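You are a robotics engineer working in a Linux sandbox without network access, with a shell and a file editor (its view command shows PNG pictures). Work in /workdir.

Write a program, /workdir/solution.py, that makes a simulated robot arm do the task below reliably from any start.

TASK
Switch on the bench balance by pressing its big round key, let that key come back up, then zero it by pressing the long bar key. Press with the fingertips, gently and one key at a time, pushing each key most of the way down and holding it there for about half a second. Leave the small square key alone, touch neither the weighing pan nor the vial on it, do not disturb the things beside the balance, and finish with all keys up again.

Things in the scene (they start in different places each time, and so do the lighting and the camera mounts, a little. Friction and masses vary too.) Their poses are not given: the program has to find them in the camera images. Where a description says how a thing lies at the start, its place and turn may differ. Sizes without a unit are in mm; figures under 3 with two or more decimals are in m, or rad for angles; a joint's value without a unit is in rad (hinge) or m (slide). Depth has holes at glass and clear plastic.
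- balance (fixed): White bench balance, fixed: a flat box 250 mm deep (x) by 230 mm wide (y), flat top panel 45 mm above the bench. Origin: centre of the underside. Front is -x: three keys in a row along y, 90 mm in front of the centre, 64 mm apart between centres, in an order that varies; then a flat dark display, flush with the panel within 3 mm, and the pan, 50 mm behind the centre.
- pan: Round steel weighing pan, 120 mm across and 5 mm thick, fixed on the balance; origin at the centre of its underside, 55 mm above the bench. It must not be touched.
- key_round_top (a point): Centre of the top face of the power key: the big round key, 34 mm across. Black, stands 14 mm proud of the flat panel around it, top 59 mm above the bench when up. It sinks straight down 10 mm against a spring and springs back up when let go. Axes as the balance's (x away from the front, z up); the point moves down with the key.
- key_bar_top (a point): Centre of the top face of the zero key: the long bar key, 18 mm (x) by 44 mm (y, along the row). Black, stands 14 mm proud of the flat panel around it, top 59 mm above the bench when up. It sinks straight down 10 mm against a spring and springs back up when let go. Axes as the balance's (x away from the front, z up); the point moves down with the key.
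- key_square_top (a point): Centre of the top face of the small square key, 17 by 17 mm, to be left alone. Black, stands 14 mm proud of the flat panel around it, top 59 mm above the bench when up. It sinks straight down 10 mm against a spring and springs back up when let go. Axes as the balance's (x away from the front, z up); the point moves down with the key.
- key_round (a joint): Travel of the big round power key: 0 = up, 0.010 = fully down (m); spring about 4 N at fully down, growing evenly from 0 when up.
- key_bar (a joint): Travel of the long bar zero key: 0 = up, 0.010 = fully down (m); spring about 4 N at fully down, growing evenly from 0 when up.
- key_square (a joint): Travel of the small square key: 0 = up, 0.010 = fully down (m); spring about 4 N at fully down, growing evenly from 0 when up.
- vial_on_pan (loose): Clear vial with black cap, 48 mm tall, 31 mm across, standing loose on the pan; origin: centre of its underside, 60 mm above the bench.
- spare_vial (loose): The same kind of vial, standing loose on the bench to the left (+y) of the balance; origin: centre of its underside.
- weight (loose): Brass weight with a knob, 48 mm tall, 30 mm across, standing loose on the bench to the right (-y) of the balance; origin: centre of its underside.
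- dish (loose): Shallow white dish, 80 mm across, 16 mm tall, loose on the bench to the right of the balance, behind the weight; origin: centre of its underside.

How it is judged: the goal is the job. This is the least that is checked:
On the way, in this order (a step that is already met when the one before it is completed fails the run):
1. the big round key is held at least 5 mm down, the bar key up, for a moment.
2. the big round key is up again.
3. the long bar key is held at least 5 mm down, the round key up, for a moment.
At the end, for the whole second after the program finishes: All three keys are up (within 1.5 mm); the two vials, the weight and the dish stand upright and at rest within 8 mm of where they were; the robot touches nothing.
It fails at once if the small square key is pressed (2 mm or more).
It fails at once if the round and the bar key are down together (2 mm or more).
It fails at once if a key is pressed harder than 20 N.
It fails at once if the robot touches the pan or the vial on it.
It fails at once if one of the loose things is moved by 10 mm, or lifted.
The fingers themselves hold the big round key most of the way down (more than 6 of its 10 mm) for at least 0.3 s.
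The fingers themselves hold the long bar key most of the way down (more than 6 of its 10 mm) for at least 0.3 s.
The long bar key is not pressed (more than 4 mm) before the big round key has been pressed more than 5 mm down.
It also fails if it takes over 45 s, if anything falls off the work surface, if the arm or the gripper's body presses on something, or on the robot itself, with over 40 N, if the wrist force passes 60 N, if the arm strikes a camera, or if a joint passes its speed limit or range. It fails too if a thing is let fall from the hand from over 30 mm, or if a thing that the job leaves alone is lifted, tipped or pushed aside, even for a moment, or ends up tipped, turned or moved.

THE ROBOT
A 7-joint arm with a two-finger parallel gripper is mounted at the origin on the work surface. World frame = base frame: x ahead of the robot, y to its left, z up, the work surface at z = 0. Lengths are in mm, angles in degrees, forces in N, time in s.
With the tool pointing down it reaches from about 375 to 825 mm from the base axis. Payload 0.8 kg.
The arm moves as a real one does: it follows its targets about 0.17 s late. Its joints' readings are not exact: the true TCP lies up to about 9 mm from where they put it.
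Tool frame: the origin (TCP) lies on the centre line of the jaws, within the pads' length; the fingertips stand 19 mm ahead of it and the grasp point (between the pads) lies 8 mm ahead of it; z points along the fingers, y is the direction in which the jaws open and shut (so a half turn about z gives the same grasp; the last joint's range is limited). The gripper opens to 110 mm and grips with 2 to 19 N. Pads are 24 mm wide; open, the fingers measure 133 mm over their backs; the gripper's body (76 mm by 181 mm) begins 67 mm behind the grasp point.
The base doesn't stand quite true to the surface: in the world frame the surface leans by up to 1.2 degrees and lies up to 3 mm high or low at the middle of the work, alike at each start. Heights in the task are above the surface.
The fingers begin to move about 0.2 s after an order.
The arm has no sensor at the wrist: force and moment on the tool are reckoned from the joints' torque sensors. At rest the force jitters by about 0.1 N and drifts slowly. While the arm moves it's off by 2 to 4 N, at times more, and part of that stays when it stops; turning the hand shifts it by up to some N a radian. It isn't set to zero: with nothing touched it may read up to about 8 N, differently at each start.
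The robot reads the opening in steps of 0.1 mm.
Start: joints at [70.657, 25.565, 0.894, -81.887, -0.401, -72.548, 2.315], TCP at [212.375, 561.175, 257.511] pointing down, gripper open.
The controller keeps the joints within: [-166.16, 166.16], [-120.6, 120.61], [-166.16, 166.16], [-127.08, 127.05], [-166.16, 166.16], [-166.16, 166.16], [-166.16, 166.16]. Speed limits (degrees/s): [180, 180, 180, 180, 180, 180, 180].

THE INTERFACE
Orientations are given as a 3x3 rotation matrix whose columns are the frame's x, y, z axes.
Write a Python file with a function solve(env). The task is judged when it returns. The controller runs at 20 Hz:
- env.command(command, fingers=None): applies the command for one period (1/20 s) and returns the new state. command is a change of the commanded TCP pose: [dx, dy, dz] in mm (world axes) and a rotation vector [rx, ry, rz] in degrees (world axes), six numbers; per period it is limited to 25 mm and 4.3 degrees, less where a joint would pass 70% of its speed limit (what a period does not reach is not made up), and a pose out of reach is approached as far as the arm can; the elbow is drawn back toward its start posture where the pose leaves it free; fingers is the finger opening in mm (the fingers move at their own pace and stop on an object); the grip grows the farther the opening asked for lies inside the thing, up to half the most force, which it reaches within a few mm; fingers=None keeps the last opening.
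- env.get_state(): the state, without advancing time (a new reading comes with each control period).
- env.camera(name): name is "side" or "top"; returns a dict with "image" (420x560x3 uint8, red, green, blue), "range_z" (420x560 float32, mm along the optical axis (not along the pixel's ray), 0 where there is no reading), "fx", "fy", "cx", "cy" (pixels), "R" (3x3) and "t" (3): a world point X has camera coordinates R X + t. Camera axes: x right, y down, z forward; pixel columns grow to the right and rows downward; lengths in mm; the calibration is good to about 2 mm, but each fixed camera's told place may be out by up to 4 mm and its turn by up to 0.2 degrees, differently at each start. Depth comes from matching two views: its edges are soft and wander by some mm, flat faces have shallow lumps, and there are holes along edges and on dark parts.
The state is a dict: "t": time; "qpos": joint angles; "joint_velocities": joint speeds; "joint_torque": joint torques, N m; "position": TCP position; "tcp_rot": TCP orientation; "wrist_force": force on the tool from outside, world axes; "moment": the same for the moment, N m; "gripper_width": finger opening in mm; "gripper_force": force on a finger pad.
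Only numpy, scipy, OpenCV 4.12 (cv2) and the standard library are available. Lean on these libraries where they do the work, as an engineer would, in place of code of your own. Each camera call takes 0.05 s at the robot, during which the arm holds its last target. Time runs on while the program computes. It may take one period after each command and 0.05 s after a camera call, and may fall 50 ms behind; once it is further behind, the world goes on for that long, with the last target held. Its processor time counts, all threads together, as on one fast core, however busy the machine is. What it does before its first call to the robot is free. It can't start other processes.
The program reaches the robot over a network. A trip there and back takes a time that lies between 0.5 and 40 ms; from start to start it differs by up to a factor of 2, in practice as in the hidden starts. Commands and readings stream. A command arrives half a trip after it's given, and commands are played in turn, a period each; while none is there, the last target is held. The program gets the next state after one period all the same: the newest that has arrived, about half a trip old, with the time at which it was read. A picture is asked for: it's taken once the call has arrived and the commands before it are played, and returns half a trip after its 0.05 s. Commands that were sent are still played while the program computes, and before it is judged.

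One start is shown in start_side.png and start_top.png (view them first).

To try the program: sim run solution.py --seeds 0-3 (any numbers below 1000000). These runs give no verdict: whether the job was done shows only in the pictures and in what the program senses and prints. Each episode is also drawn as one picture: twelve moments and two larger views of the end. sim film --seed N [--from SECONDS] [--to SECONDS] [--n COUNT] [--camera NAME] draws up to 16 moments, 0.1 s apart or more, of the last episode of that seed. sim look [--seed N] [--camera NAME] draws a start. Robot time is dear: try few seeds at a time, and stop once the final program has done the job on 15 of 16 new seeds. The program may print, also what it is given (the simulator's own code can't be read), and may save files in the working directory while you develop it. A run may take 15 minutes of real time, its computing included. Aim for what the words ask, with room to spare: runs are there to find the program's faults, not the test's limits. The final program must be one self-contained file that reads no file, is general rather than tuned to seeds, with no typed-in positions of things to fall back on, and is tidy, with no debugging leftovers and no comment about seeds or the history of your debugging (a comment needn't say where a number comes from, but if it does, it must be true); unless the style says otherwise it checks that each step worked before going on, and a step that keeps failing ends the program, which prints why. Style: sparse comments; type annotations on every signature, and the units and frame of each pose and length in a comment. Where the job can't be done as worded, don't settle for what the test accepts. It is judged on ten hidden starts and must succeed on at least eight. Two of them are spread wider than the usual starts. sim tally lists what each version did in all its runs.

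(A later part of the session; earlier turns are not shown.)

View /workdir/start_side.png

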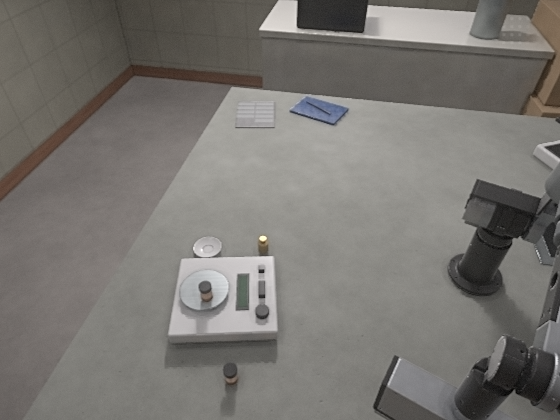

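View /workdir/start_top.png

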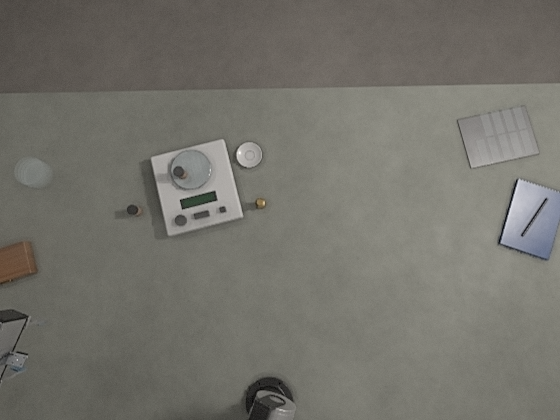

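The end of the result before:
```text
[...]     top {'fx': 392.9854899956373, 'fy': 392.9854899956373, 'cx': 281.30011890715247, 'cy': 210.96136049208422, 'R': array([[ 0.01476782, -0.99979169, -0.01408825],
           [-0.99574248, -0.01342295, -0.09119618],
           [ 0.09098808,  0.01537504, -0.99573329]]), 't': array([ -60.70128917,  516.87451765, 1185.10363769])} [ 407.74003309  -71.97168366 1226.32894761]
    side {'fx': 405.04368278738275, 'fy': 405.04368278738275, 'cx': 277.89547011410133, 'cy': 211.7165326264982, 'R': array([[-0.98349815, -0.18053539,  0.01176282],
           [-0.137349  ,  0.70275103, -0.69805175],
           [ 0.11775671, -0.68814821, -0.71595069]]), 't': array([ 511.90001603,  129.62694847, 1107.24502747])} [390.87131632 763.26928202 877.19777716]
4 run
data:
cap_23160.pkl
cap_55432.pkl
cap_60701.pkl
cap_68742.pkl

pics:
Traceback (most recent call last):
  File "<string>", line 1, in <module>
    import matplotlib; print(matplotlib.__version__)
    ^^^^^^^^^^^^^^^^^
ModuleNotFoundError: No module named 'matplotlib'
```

```bash
cd /workdir; cat > viz.py <<'E'
import numpy as np, pickle, glob, cv2
def cloud(c):
    z=c['range_z'].astype(float); v,u=np.indices(z.shape)
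    P=np.stack([(u-c['cx'])/c['fx']*z,(v-c['cy'])/c['fy']*z,z],-1)
    return (P-c['t'])@c['R']
def ortho(c,img,ctr,z,res=1.0,n=380):
    g=(np.arange(n)-n/2)*res
    X=ctr[0]-g[:,None]+0*g[None]; Y=ctr[1]-g[None]+0*g[:,None]
    P=np.stack([X,Y,z+0*X],-1)@c['R'].T+c['t']
    return cv2.remap(img,(P[...,0]/P[...,2]*c['fx']+c['cx']).astype('f4'),(P[...,1]/P[...,2]*c['fy']+c['cy']).astype('f4'),cv2.INTER_LINEAR)
if __name__=='__main__':
  rows=[]
  for f in sorted(glob.glob('data/cap*')):
    d=pickle.load(open(f,'rb')); P=cloud(d['top'][0])
    m=((P[...,2]>35)&(P[...,2]<60)&(d['top'][0]['range_z']>0)&(P[...,0]>350)).astype('u1')
    n,l,st,_=cv2.connectedComponentsWithStats(m); k=1+st[1:,4].argmax(); ctr=P[l==k].mean(0); print(f,ctr)
    row=[]
    for n in('top','side'):
        c=d[n][0]; P=cloud(c)
        h=cv2.applyColorMap(np.clip((P[...,2]+10)*3,0,255).astype('u1'),cv2.COLORMAP_TURBO); h[c['range_z']==0]=0
        row+=[ortho(c,c['image'][...,::-1].copy(),ctr,59),ortho(c,h,ctr,59)]
        z=np.stack([x['range_z'] for x in d[n]]); print(np.median(z.std(0)), np.stack([x['image'] for x in d[n]]).astype(float).std(0).mean())
    rows.append(np.hstack(row))
  cv2.imwrite('v.png',np.vstack(rows))
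E
python viz.py
```

View /workdir/v.png

```text
data/cap_23160.pkl [563.53672741 -51.38305301  46.95618878]
2.076633 1.4153020368287699
2.7757554 1.2782153479538156
data/cap_55432.pkl [501.86390868 -27.94644644  47.96493599]
2.1315413 1.4338701552235935
2.7178192 1.1767876049799928
data/cap_60701.pkl [550.4903788  124.38194059  47.43918428]
2.1437335 1.3548735842189248
2.4446878 1.2629804361068624
data/cap_68742.pkl [516.35085776  64.36674682  44.24746911]
2.0957165 1.3223353403235376
2.4089866 1.0988004220037813
```

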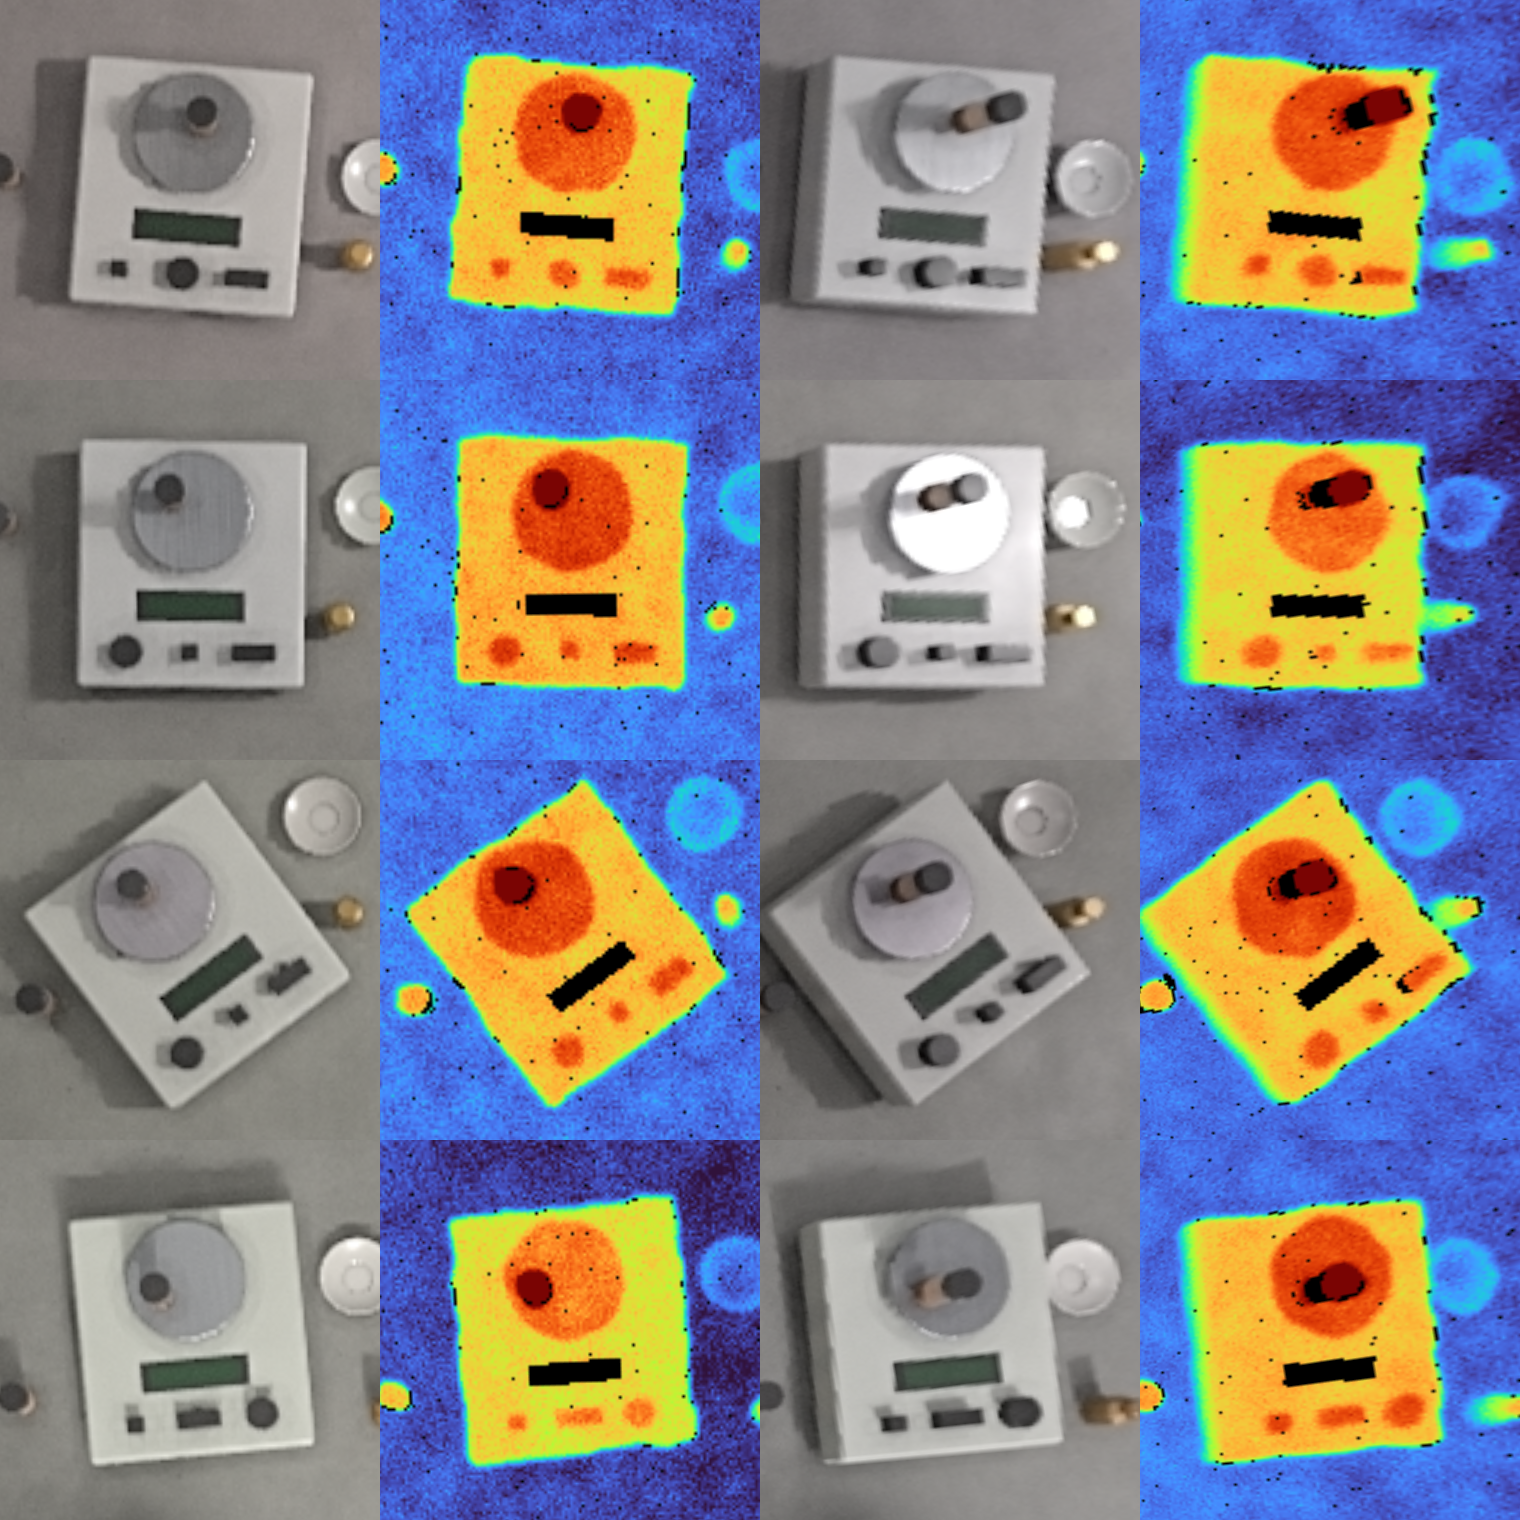

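```bash
cd /workdir; cat > per.py <<'E'
from __future__ import annotations

import itertools
from dataclasses import dataclass
from typing import Any

import cv2
import numpy as np
from scipy import ndimage, optimize
from scipy.spatial.transform import Rotation

# Balance frame, mm: x away from the front, y along the key row, heights above the bench.
BOX_SIZE = (250.0, 230.0)
PANEL_HEIGHT = 45.0
KEY_HEIGHT = 59.0
KEY_ROW_X = -90.0
KEY_SLOTS_Y = (-64.0, 0.0, 64.0)
KEY_HALF_SIZE = {"round": (17.0, 17.0), "bar": (9.0, 22.0), "square": (8.5, 8.5)}
PAN_X = 50.0


class Failure(Exception):
    """A step did not work; the message says why."""


@dataclass
class View:
    """Several frames of one camera, averaged."""

    grey: np.ndarray
    points: np.ndarray  # per pixel, world frame, mm; NaN where there is no depth
    projection: np.ndarray  # 3x4, world mm to pixels

    def sample(self, picture: np.ndarray, points: np.ndarray) -> np.ndarray:
        """Values of a picture where the points (world frame, mm) appear."""
        uvw = points @ self.projection[:, :3].T + self.projection[:, 3]
        rows_cols = [uvw[..., 1] / uvw[..., 2], uvw[..., 0] / uvw[..., 2]]
        return ndimage.map_coordinates(picture, rows_cols, order=1, mode="nearest")


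@dataclass
class Balance:
    axes: np.ndarray  # columns: the balance's axes in the world frame
    keys: dict[str, np.ndarray]  # centre of each key's top when up, world frame, mm


def make_view(frames: list[dict[str, Any]]) -> View:
    cam = frames[0]
    depths = np.stack([f["range_z"] for f in frames])
    count = (depths > 0).sum(axis=0)
    depth = np.where(count > 0, depths.sum(axis=0) / np.maximum(count, 1), np.nan)
    rows, cols = np.indices(depth.shape)
    rays = np.dstack([(cols - cam["cx"]) / cam["fx"], (rows - cam["cy"]) / cam["fy"], np.ones(depth.shape)])
    intrinsics = np.array([[cam["fx"], 0, cam["cx"]], [0, cam["fy"], cam["cy"]], [0, 0, 1]])
    grey = np.mean([cv2.cvtColor(f["image"], cv2.COLOR_RGB2GRAY) for f in frames], axis=0)
    points = (rays * depth[..., None] - cam["t"]) @ cam["R"]
    return View(grey, points, intrinsics @ np.column_stack([cam["R"], cam["t"]]))


def fit_bench(view: View) -> np.ndarray:
    """Bench plane (a, b, c) with z = a x + b y + c, world frame, mm."""
    points = view.points[::4, ::4].reshape(-1, 3)
    points = points[(np.abs(points[:, 2]) < 30) & (np.hypot(points[:, 0], points[:, 1]) < 900)]
    if len(points) < 500:
        raise Failure("the bench is not in view")
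    design = np.column_stack([points[:, :2], np.ones(len(points))])
    keep = np.ones(len(points), bool)
    for limit in (12.0, 6.0, 4.0, 4.0):
        plane = np.linalg.lstsq(design[keep], points[keep, 2], rcond=None)[0]
        keep = np.abs(design @ plane - points[:, 2]) < limit
    return plane


def balance_frame(pose: np.ndarray, plane: np.ndarray) -> tuple[np.ndarray, np.ndarray]:
    """Origin (world frame, mm) and axes of a balance standing at pose = (x mm, y mm, yaw rad)."""
    up = np.array([-plane[0], -plane[1], 1.0])
    up /= np.linalg.norm(up)
    left = np.cross(up, [np.cos(pose[2]), np.sin(pose[2]), 0.0])
    left /= np.linalg.norm(left)
    origin = np.array([pose[0], pose[1], plane @ [pose[0], pose[1], 1.0]])
    return origin, np.column_stack([np.cross(left, up), left, up])


def box_poses(view: View, height: np.ndarray) -> list[np.ndarray]:
    """Poses (x mm, y mm, yaw rad; world frame) of raised boxes of the balance's size, pan to the back."""
    raised = ndimage.binary_opening((height > 28) & (height < 75), iterations=2)
    labels, _ = ndimage.label(raised)
    poses = []
    for label in np.flatnonzero(np.bincount(labels.ravel())[1:] > 1500) + 1:
        xy, heights = view.points[labels == label][:, :2], height[labels == label]
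        centre, size, angle = cv2.minAreaRect(xy.astype(np.float32))
        if np.abs(np.sort(size) - np.sort(BOX_SIZE)).max() > 35:
            continue
        yaws = np.radians(angle + 90.0 * np.arange(4))
        pans = centre + PAN_X * np.column_stack([np.cos(yaws), np.sin(yaws)])
        pan_heights = [heights[np.linalg.norm(xy - pan, axis=1) < 55].mean() for pan in pans]
        poses.append(np.array([*centre, yaws[np.argmax(pan_heights)]]))
    return poses


def key_pattern(order: tuple[str, ...], x: np.ndarray, y: np.ndarray) -> np.ndarray:
    """Soft mask of the key tops at x, y (balance frame, mm)."""
    pattern = np.zeros(x.shape)
    for name, slot in zip(order, KEY_SLOTS_Y):
        dx, dy = np.abs(x - KEY_ROW_X), np.abs(y - slot)
        half_x, half_y = KEY_HALF_SIZE[name]
        outside = np.hypot(dx, dy) - half_x if name == "round" else np.maximum(dx - half_x, dy - half_y)
        pattern += np.clip(0.5 - outside / 5.0, 0.0, 1.0)
    return pattern


def find_balance(view: View) -> Balance:
    """Find the box by its depth, then fit the row of dark, raised keys in each possible order."""
    plane = fit_bench(view)
    height = view.points[..., 2] - view.points[..., :2] @ plane[:2] - plane[2]
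    relief = np.clip(np.nan_to_num(height, nan=PANEL_HEIGHT), PANEL_HEIGHT - 4, KEY_HEIGHT + 4)
    x, y = np.mgrid[KEY_ROW_X - 22:KEY_ROW_X + 23:2, -96:97:2].reshape(2, -1)
    strip = np.column_stack([x, y, np.full(x.shape, KEY_HEIGHT)])

    def mismatch(shift: np.ndarray, start: np.ndarray, pattern: np.ndarray) -> float:
        origin, axes = balance_frame(start + shift * [1, 1, 0.01], plane)
        points = origin + strip @ axes.T
        dark = -np.corrcoef(view.sample(view.grey, points), pattern)[0, 1]
        raised = np.corrcoef(view.sample(relief, points), pattern)[0, 1]
        return 1.0 - (dark + raised) / 2

    fits = []
    simplex = np.vstack([np.zeros(3), 3.0 * np.eye(3)])
    for start, order in itertools.product(box_poses(view, height), itertools.permutations(KEY_HALF_SIZE)):
        fit = optimize.minimize(mismatch, np.zeros(3), (start, key_pattern(order, x, y)), "Nelder-Mead",
                                options={"initial_simplex": simplex, "xatol": 0.2, "fatol": 1e-3})
        fits.append((fit.fun, order, start + fit.x * [1, 1, 0.01]))
    if not fits:
        raise Failure("no box of the balance's size is in view")
    fits.sort(key=lambda fit: fit[0])
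    cost, order, pose = fits[0]
    print([round(f[0],3) for f in fits],order,pose,start,plane)
    if not (cost < 0.35 and fits[1][0] - cost > 0.04):
        raise Failure("the keys cannot be told apart")
    origin, axes = balance_frame(pose, plane)
    return Balance(axes, {name: origin + axes @ [KEY_ROW_X, slot, KEY_HEIGHT] for name, slot in zip(order, KEY_SLOTS_Y)})
E
cat > t1.py <<'E'
from per import *
import pickle,glob,time
np.set_printoptions(precision=3,suppress=True)
for f in sorted(glob.glob('data/cap*')):
    d=pickle.load(open(f,'rb'))
    for n in('top','side'):
        t=time.time()
        try: b=find_balance(make_view(d[n])); print(n,b.keys,time.time()-t)
        except Failure as e: print(n,e)
E
python t1.py
```

```text
[np.float64(0.072), np.float64(0.27), np.float64(0.333), np.float64(0.334), np.float64(0.421), np.float64(0.439)] ('bar', 'round', 'square') [570.181 -50.103   6.208] [572.427 -51.793   6.205] [-0.004  0.009  2.789]
top {'bar': array([ 475.874, -107.661,   58.723]), 'round': array([480.7  , -43.846,  59.27 ]), 'square': array([485.526,  19.97 ,  59.817])} 0.2238175868988037
[np.float64(0.264), np.float64(0.406), np.float64(0.413), np.float64(0.434), np.float64(0.455), np.float64(0.512)] ('bar', 'round', 'square') [571.307 -39.236   6.21 ] [574.859 -55.995   6.207] [-0.001  0.008  1.302]
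side {'bar': array([476.906, -96.923,  59.056]), 'round': array([481.609, -33.098,  59.566]), 'square': array([486.311,  30.727,  60.075])} 0.3681178092956543
[np.float64(0.058), np.float64(0.25), np.float64(0.319), np.float64(0.357), np.float64(0.416), np.float64(0.45)] ('bar', 'square', 'round') [509.782 -27.873   6.271] [513.611 -28.759   6.268] [-0.006  0.008  5.814]
top {'bar': array([419.385, -91.23 ,  61.525]), 'square': array([420.156, -27.236,  62.002]), 'round': array([420.928,  36.757,  62.479])} 0.289304256439209
side no box of the balance's size is in view
[np.float64(0.08), np.float64(0.254), np.float64(0.351), np.float64(0.36), np.float64(0.409), np.float64(0.467)] ('bar', 'square', 'round') [558.523 131.098   0.644] [561.586 131.403   0.633] [-0.006  0.005  3.918]
top {'bar': array([525.298,  25.596,  60.015]), 'square': array([486.882,  76.782,  60.49 ]), 'round': array([448.466, 127.967,  60.964])} 0.24076437950134277
[np.float64(0.194), np.float64(0.335), np.float64(0.382), np.float64(0.402), np.float64(0.448), np.float64(0.459)] ('bar', 'square', 'round') [560.509 140.67    0.644] [564.658 128.558   0.651] [-0.004  0.005  2.11 ]
side {'bar': array([527.264,  35.133,  59.016]), 'square': array([488.816,  86.295,  59.447]), 'round': array([450.368, 137.457,  59.878])} 0.36028552055358887
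[np.float64(0.06), np.float64(0.274), np.float64(0.333), np.float64(0.344), np.float64(0.43), np.float64(0.458)] ('round', 'bar', 'square') [518.69   65.462   0.091] [520.259  65.237   0.098] [-0.004  0.011 -3.477]
top {'round': array([435.148,  -7.153,  53.709]), 'bar': array([429.302,  56.575,  54.449]), 'square': array([423.457, 120.303,  55.189])} 0.25710082054138184
[np.float64(0.148), np.float64(0.295), np.float64(0.333), np.float64(0.367), np.float64(0.38), np.float64(0.466)] ('round', 'bar', 'square') [518.449  66.317   0.097] [521.035  54.343   0.094] [-0.006  0.008  3.654]
side {'round': array([435.389,  -6.544,  60.124]), 'bar': array([429.207,  57.155,  60.662]), 'square': array([423.026, 120.853,  61.201])} 0.29323840141296387
```

```bash
cd /workdir; cat per.py > exp.py; cat >> exp.py <<'E'

import pickle
class Arm:
    def __init__(s,env):
        s.env=env; s.state=env.get_state(); s.p=np.array(s.state['position']); s.R=Rotation.from_matrix(s.state['tcp_rot']); s.log=[]; s.tag=''
    def step(s,p=None,R=None,f=None):
        p=s.p if p is None else p; R=s.R if R is None else R
        s.state=s.env.command(np.r_[p-s.p,(R*s.R.inv()).as_rotvec(degrees=True)],f); s.p=np.array(p); s.R=R
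        s.log.append(dict(s.state,cmd=s.p.copy(),tag=s.tag))
    def move(s,p,R,T,arc=False):
        n=int(T*20); p0=s.p.copy(); R0=s.R; rv=(R*R0.inv()).as_rotvec()
        for i in range(1,n+1):
            u=i/n; u=u**3*(10-15*u+6*u*u); q=p0+u*(p-p0)
            if arc: q[:2]*=((1-u)*np.hypot(*p0[:2])+u*np.hypot(*p[:2]))/np.hypot(*q[:2])
            s.step(q,Rotation.from_rotvec(u*rv)*R0,0)
    def wait(s,n):
        for _ in range(n): s.step()
def solve(env):
    d={}
    d['top']=[env.camera('top') for _ in range(4)]; d['side']=[env.camera('side') for _ in range(4)]
    b=find_balance(make_view(d['top'])); d['keys']=b.keys; d['axes']=b.axes
    a=Arm(env); R=Rotation.from_matrix(b.axes@np.diag([1,-1,-1])); up=b.axes[:,2]
    a.move(b.keys['round']+up*150,R,3,True)
    for name,v in(('round',5),('bar',10)):
        k=b.keys[name]; a.tag=name+'move'
        a.move(k+up*(19+20),R,1.5); a.wait(10)
        d[name+'hover']={n:[env.camera(n) for _ in range(3)] for n in('top','side')}; d[name+'hs']=a.state
        a.tag=name+'down'; a.wait(5)
        F=[]
        for i in range(int(45/v*20)):
            a.step(a.p-up*v/20); F.append(a.state['wrist_force'][2])
            if i>20*4/v and F[-1]-F[int(20*4/v)]>7: break
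        a.tag=name+'hold'; a.wait(10)
        d[name+'low']={n:[env.camera(n) for _ in range(1)] for n in('side',)}
        a.tag=name+'up'
        for i in range(int(20/v*20)): a.step(a.p+up*v/20)
        a.move(k+up*(19+30),R,.6)
    d['log']=a.log
    pickle.dump(d,open('data/exp_%d.pkl'%int(abs(d['top'][0]['t'][0])*1000),'wb'))
E
sim run exp.py --seeds 4-5; ls data pics
```

```text
seed 4: ran (26.69 s, 0.07 s of it while the program computed)
  peaks (forces smoothed over 0.04 s; joint_speed as a share of its limit): {'wrist_N': 16.68, 'joint_speed': 0.18}
  printed:
    [np.float64(0.085), np.float64(0.311), np.float64(0.377), np.float64(0.393), np.float64(0.493), np.float64(0.5)] ('square', 'bar', 'round') [567.75623041 -32.54647136   5.95884649] [569.90557861 -34.59182739   5.95549172] [-0.0052803   0.00924083  3.90907142]
seed 5: ran (31.87 s, 0.12 s of it while the program computed)
  peaks (forces smoothed over 0.04 s; joint_speed as a share of its limit): {'wrist_N': 0.6, 'joint_speed': 0.21}
  printed:
    [np.float64(0.056), np.float64(0.282), np.float64(0.314), np.float64(0.346), np.float64(0.44), np.float64(0.441)] ('round', 'bar', 'square') [ 590.39218358 -160.45033932    5.75406827] [ 592.65588379 -163.13537598    5.74336395] [-0.00435332  0.00807877  4.03890259]
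seed 4 drawn, picture: /workdir/pics/film_6_4.png
seed 5 drawn, picture: /workdir/pics/film_6_5.png
2 run
data:
cap_23160.pkl
cap_55432.pkl
cap_60701.pkl
cap_68742.pkl
exp_44951.pkl
exp_55873.pkl

pics:
film_6_4.png
film_6_5.png
```

```bash
cd /workdir; cat > plot.py <<'E'
import numpy as np,cv2
def plot(series,w=750,h=380,title='',xr=None,yr=None):
    im=np.full((h,w,3),255,'u1')
    xs=np.concatenate([s[0] for s in series]); ys=np.concatenate([s[1] for s in series])
    x0,x1=xr or (xs.min(),xs.max()); y0,y1=yr or (ys.min(),ys.max())
    X=lambda x:40+(x-x0)/(x1-x0)*(w-50); Y=lambda y:h-25-(y-y0)/(y1-y0)*(h-45)
    def ticks(a,b):
        st=[s for s in(.1,.2,.5,1,2,5,10,20,50,100) if (b-a)/s<16][0]; return np.arange(np.ceil(a/st)*st,b,st)
    for t in ticks(x0,x1): cv2.line(im,(int(X(t)),20),(int(X(t)),h-25),(220,)*3); cv2.putText(im,'%g'%round(t,2),(int(X(t))-8,h-8),0,.4,(0,0,0))
    for t in ticks(y0,y1): cv2.line(im,(40,int(Y(t))),(w,int(Y(t))),(220,)*3); cv2.putText(im,'%g'%round(t,2),(2,int(Y(t))+4),0,.4,(0,0,0))
    for (x,y),c in zip(series,[(255,0,0),(0,0,255),(0,150,0),(0,150,200),(150,0,150),(0,0,0)]*5):
        cv2.polylines(im,[np.c_[X(x),Y(y)].astype('i4')],False,c,1,cv2.LINE_AA)
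    cv2.putText(im,title,(50,14),0,.5,(0,0,0)); return im
E
cat > a1.py <<'E'
from plot import *
import pickle,glob
rows=[];ims=[]
for f in sorted(glob.glob('data/exp*')):
    d=pickle.load(open(f,'rb')); L=d['log']; up=d['axes'][:,2]
    for name in('round','bar'):
        S=[]
        for tag in('down','hold','up'):
            l=[s for s in L if s['tag']==name+tag]
            S.append((np.array([(d['keys'][name]-s['position'])@up+19 for s in l]),np.array([s['wrist_force'][2] for s in l])))
        l=[s for s in L if s['tag'] in(name+'down',name+'hold',name+'up')]
        t=np.array([s['t'] for s in l]); e=np.array([s['position']-s['cmd'] for s in l]); F=np.array([s['wrist_force'] for s in l])
        rows.append(np.hstack([plot(S,title=f+name),plot([(t,e[:,2]),(t,F[:,2]),(t,F[:,0]),(t,F[:,1]),(t,e[:,0]),(t,e[:,1])],title='ez Fz Fx Fy ex ey')]))
        print(l[0]['gripper_width'],l[0]['gripper_force'])
        r=[]
        for c in (d[name+'hover']['top'][0],d[name+'hover']['side'][0],d[name+'low']['side'][0]):
            p=c['R']@(d['keys'][name]+up*30)+c['t']; u=int(p[0]/p[2]*c['fx']+c['cx']); v=int(p[1]/p[2]*c['fy']+c['cy'])
            r.append(cv2.resize(c['image'][v-45:v+35,u-45:u+45,::-1],None,fx=5,fy=5,interpolation=cv2.INTER_CUBIC))
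        ims.append(np.hstack(r))
cv2.imwrite('v.png',np.vstack(rows)); cv2.imwrite('v2.png',np.vstack(ims))
E
python a1.py
```

View /workdir/v.png

View /workdir/v2.png

View /workdir/pics/film_6_5.png

```text
0.5149999999999999 0.0
0.5149999999999999 0.0
0.5149999999999999 0.0
0.5149999999999999 0.0
```

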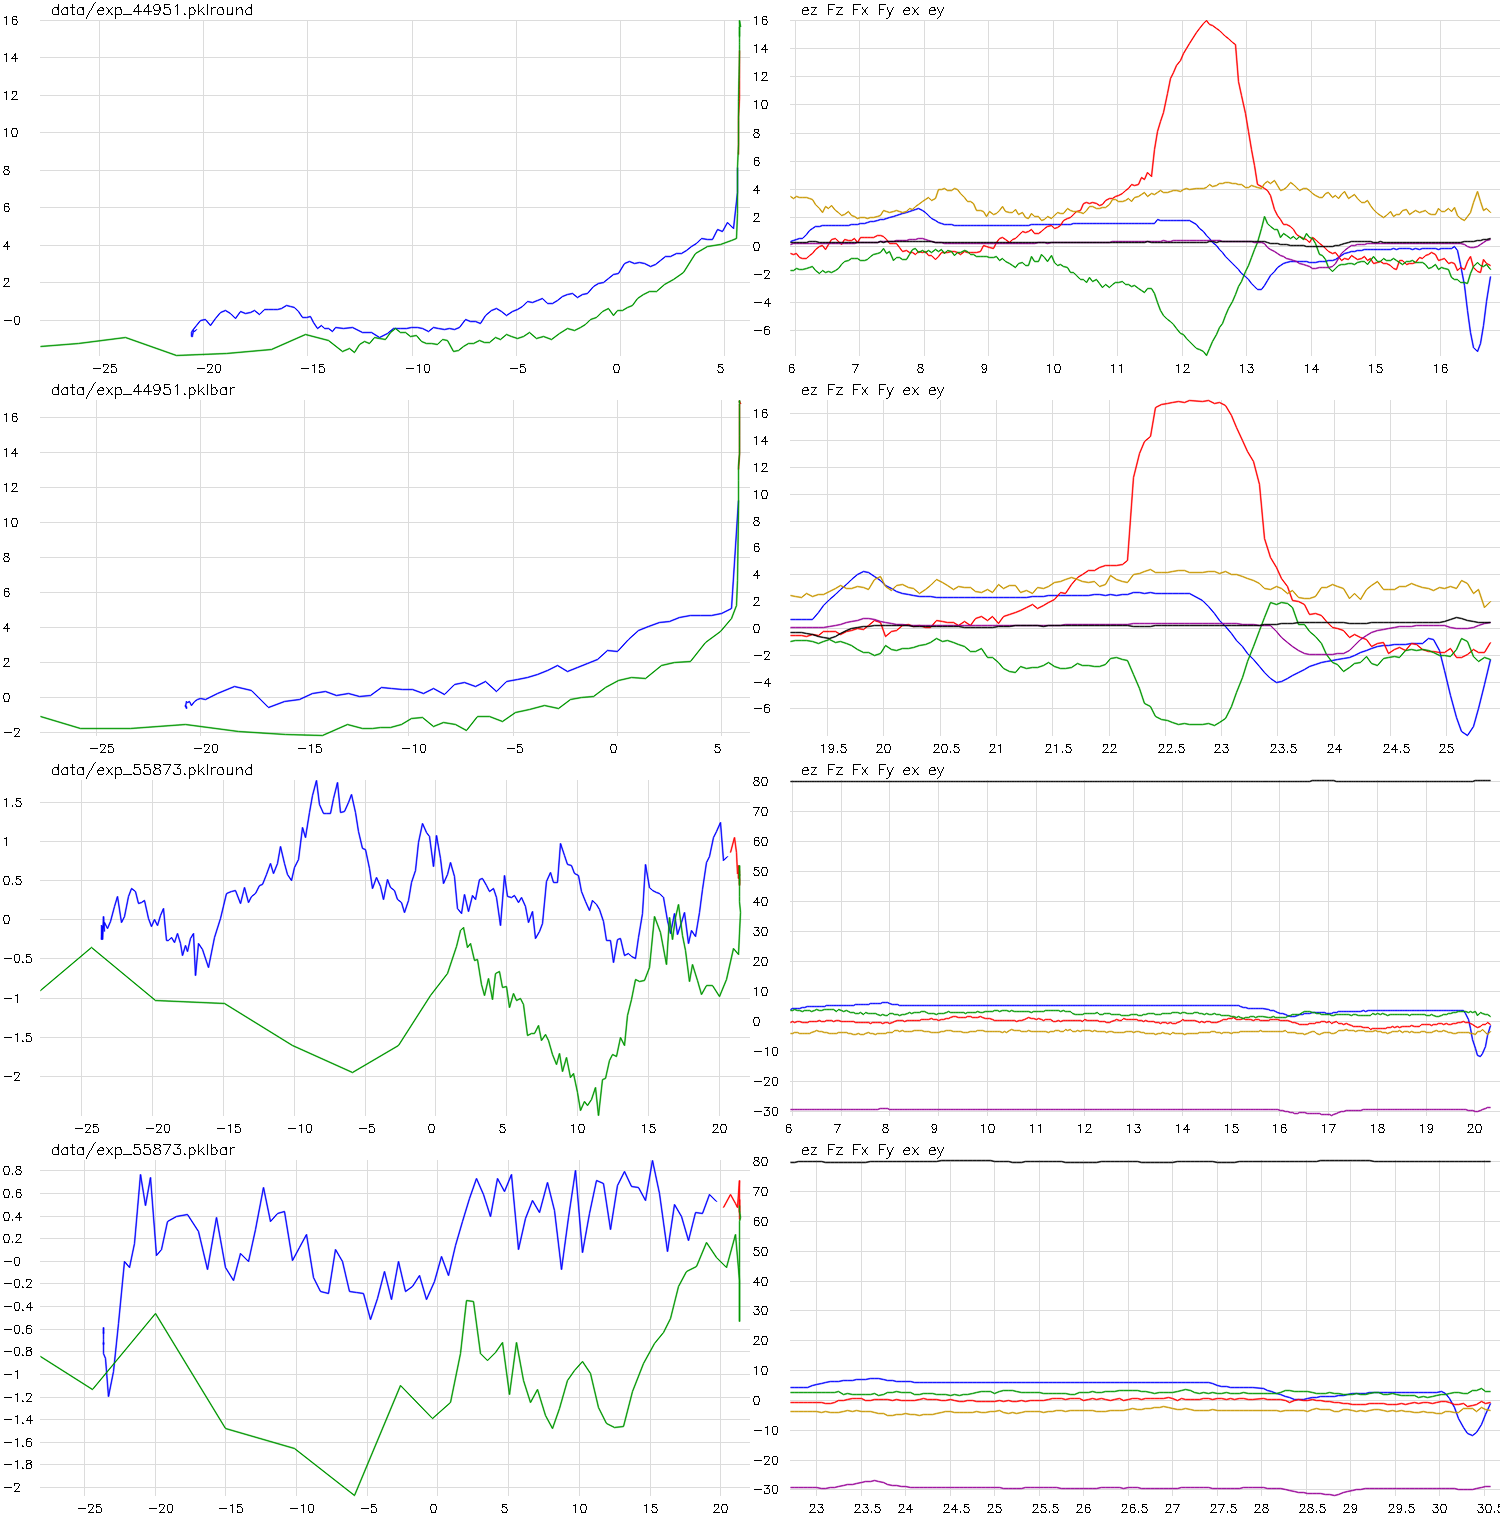

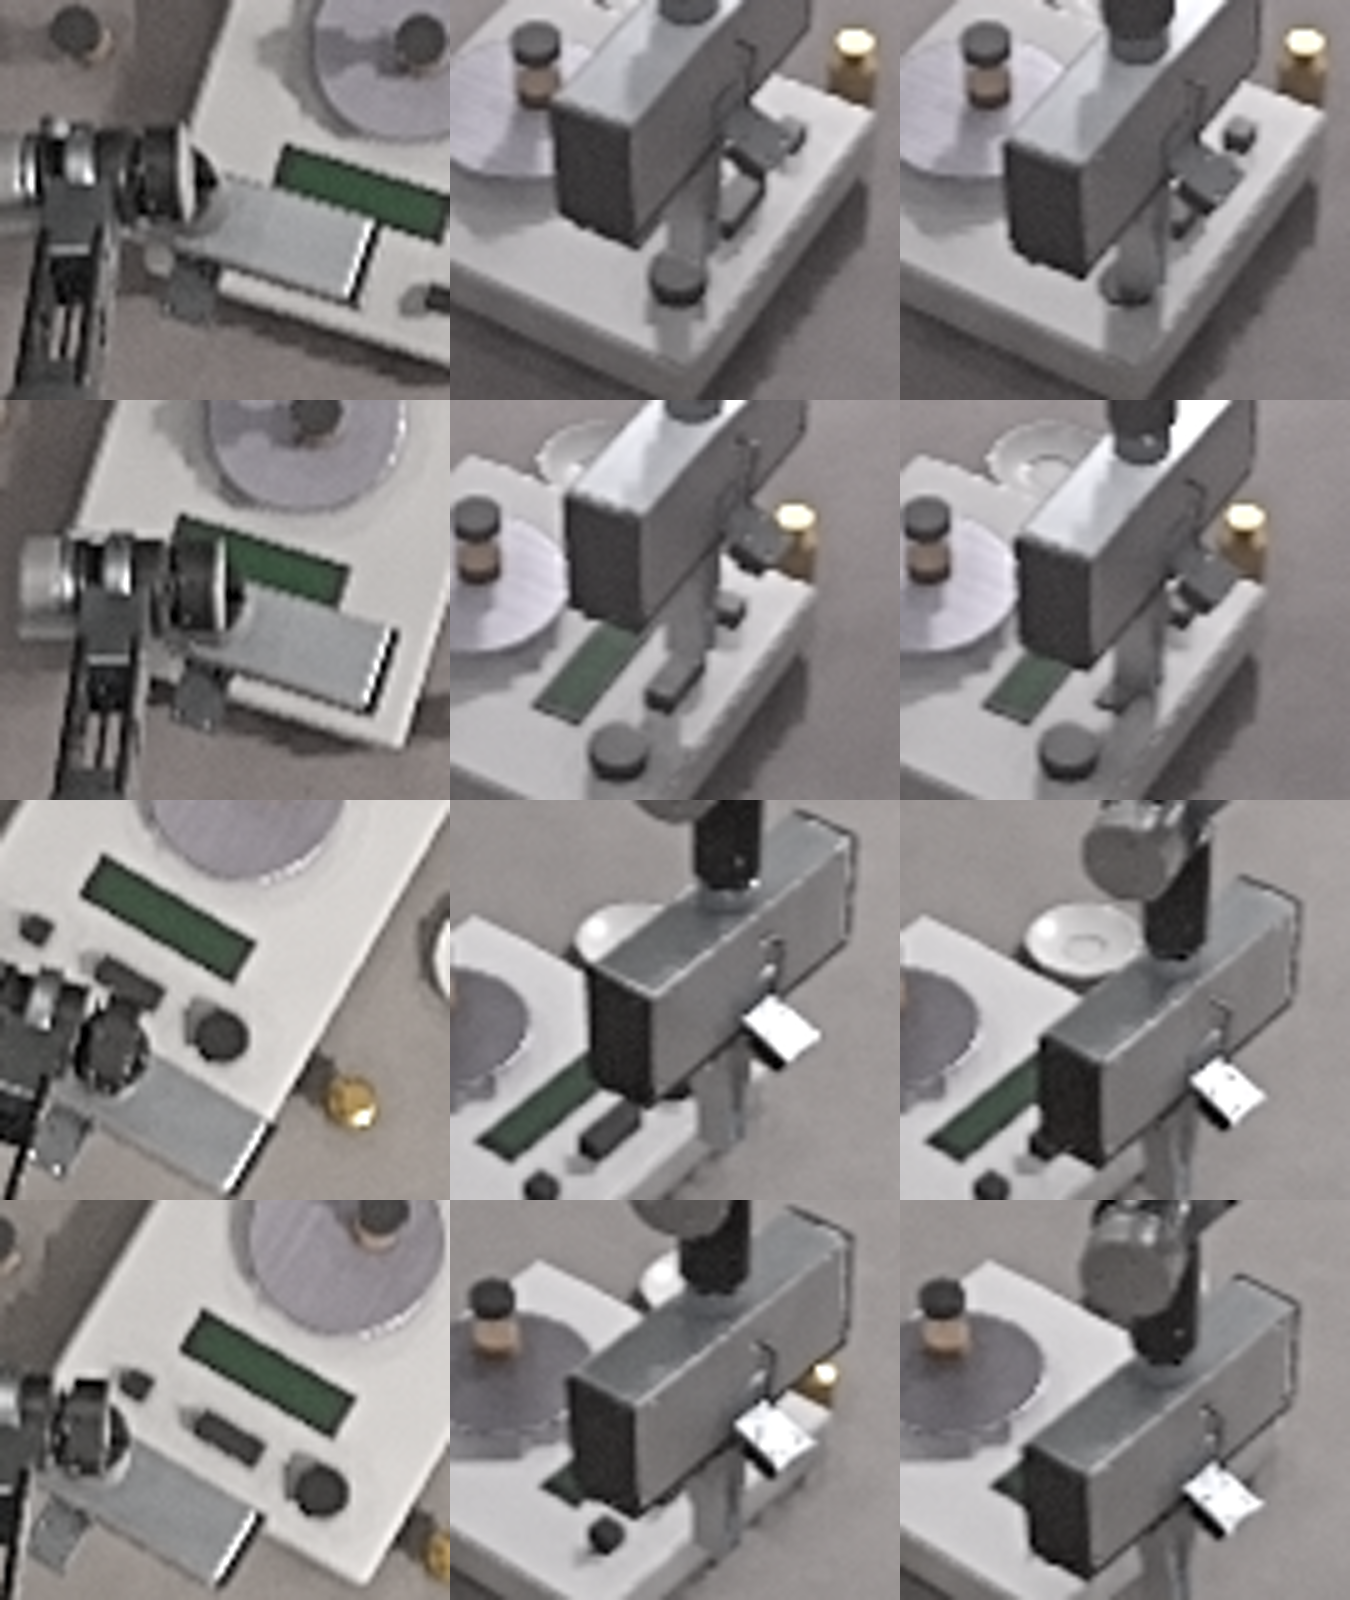

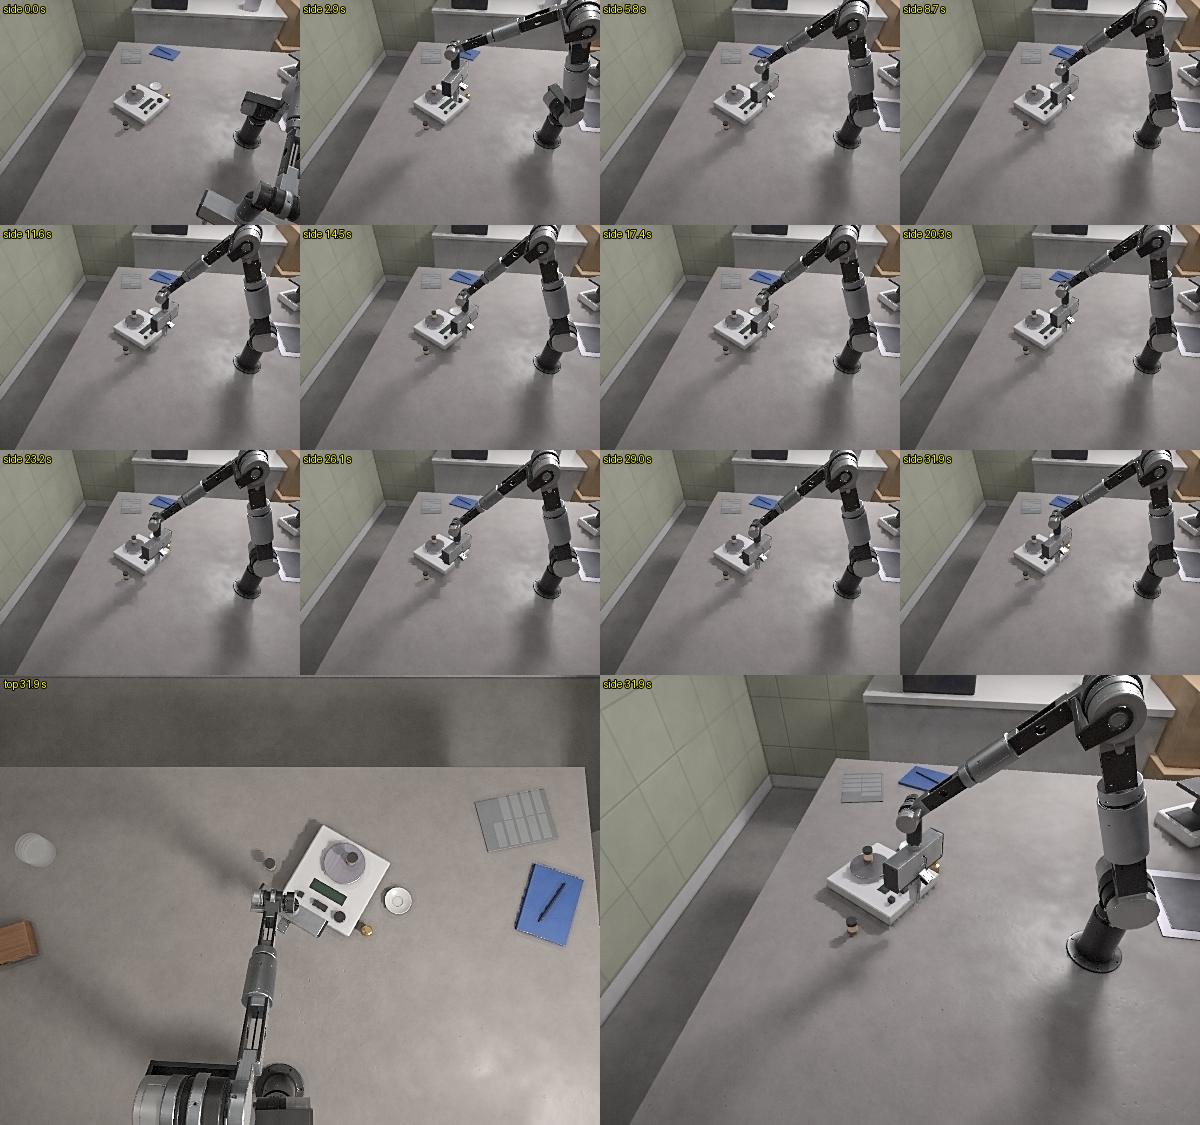

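```bash
cd /workdir; python - <<'E'
s=open('exp.py').read()
i=s.index('def solve(env)')
s=s[:i]+'''def solve(env):
    d={}
    d['top']=[env.camera('top') for _ in range(4)]; d['side']=[env.camera('side') for _ in range(4)]
    b=find_balance(make_view(d['top'])); d['keys']=b.keys; d['axes']=b.axes
    a=Arm(env); R=Rotation.from_matrix(b.axes@np.diag([1,-1,-1])); up=b.axes[:,2]
    a.move(b.keys['round']+up*150,R,4.5,True)
    for name,v in(('round',2.0),('bar',2.0)):
        k=b.keys[name]; a.tag=name+'move'
        a.move(k+up*(19+22),R,1.2); a.wait(8)
        d[name+'hover']={n:[env.camera(n) for _ in range(3)] for n in('top','side')}; d[name+'hs']=a.state
        a.tag=name+'down'
        F=[]
        for i in range(22):
            for j in range(4): a.step(a.p-up*v/4)
            a.wait(9); F.append(a.state['wrist_force'][2])
            if i>2 and F[-1]-F[2]>3.2: break
        a.tag=name+'hold'
        for i in range(100):
            a.step(a.p-up*0.1)
            if a.state['wrist_force'][2]-F[2]>7.5: break
        a.tag=name+'up'
        for i in range(20): a.step(a.p+up*0.5)
        a.move(k+up*(19+35),R,.6)
    d['log']=a.log
    pickle.dump(d,open('data/exq_%d.pkl'%int(abs(d['top'][0]['t'][0])*1000),'wb'))
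'''
open('exp.py','w').write(s)
E
sim run exp.py --seeds 5-7
cat > a2.py <<'E'
from plot import *
import pickle,glob
rows=[]
for f in sorted(glob.glob('data/exq*')):
    d=pickle.load(open(f,'rb')); L=d['log']; up=d['axes'][:,2]
    for name in('round','bar'):
        S=[]
        for tag in('down','hold','up'):
            l=[s for s in L if s['tag']==name+tag]
            S.append((np.array([(d['keys'][name]-s['position'])@up+19 for s in l]),np.array([s['wrist_force'][2] for s in l])))
        S[2]=(S[0][0].reshape(-1,13)[:,-3:].mean(1),S[0][1].reshape(-1,13)[:,-3:].mean(1))
        l=[s for s in L if s['tag'] in(name+'down',name+'hold')]
        t=np.array([s['t'] for s in l]); e=np.array([s['position']-s['cmd'] for s in l]); F=np.array([s['wrist_force'] for s in l])
        rows.append(np.hstack([plot(S,title=f+name,h=280),plot([(t,e[:,2]),(t,F[:,2])],title='ez Fz',h=280)]))
cv2.imwrite('v.png',np.vstack(rows))
E
python a2.py
```

View /workdir/v.png

```text
seed 5: ran (33.47 s, 0.11 s of it while the program computed)
  peaks (forces smoothed over 0.04 s; joint_speed as a share of its limit): {'wrist_N': 8.06, 'joint_speed': 0.21}
  printed:
    [np.float64(0.056), np.float64(0.282), np.float64(0.314), np.float64(0.346), np.float64(0.44), np.float64(0.441)] ('round', 'bar', 'square') [ 590.39218358 -160.45033932    5.75406827] [ 592.65588379 -163.13537598    5.74336395] [-0.00435332  0.00807877  4.03890259]
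seed 6: ran (32.25 s, 0.16 s of it while the program computed)
  peaks (forces smoothed over 0.04 s; joint_speed as a share of its limit): {'wrist_N': 8.99, 'joint_speed': 0.19}
  printed:
    [np.float64(0.099), np.float64(0.294), np.float64(0.33), np.float64(0.395), np.float64(0.458), np.float64(0.46)] ('bar', 'round', 'square') [ 5.54256032e+02 -1.03076787e+02  9.16178118e-02] [ 5.58463257e+02 -1.03194794e+02  9.74053915e-02] [-0.00284988  0.00637034  0.83479497]
seed 7: ran (32.93 s, 0.09 s of it while the program computed)
  peaks (forces smoothed over 0.04 s; joint_speed as a share of its limit): {'wrist_N': 9.35, 'joint_speed': 0.11}
  printed:
    [np.float64(0.059), np.float64(0.275), np.float64(0.334), np.float64(0.382), np.float64(0.455), np.float64(0.471)] ('bar', 'square', 'round') [6.18663804e+02 1.19343852e+02 3.97288954e-01] [6.21476196e+02 1.20575424e+02 3.93695370e-01] [-2.05918163e-03  7.45840202e-03  2.27031729e+00]
seed 5 drawn, picture: /workdir/pics/film_9_5.png
seed 6 drawn, picture: /workdir/pics/film_9_6.png
seed 7 drawn, picture: /workdir/pics/film_9_7.png
3 run
```

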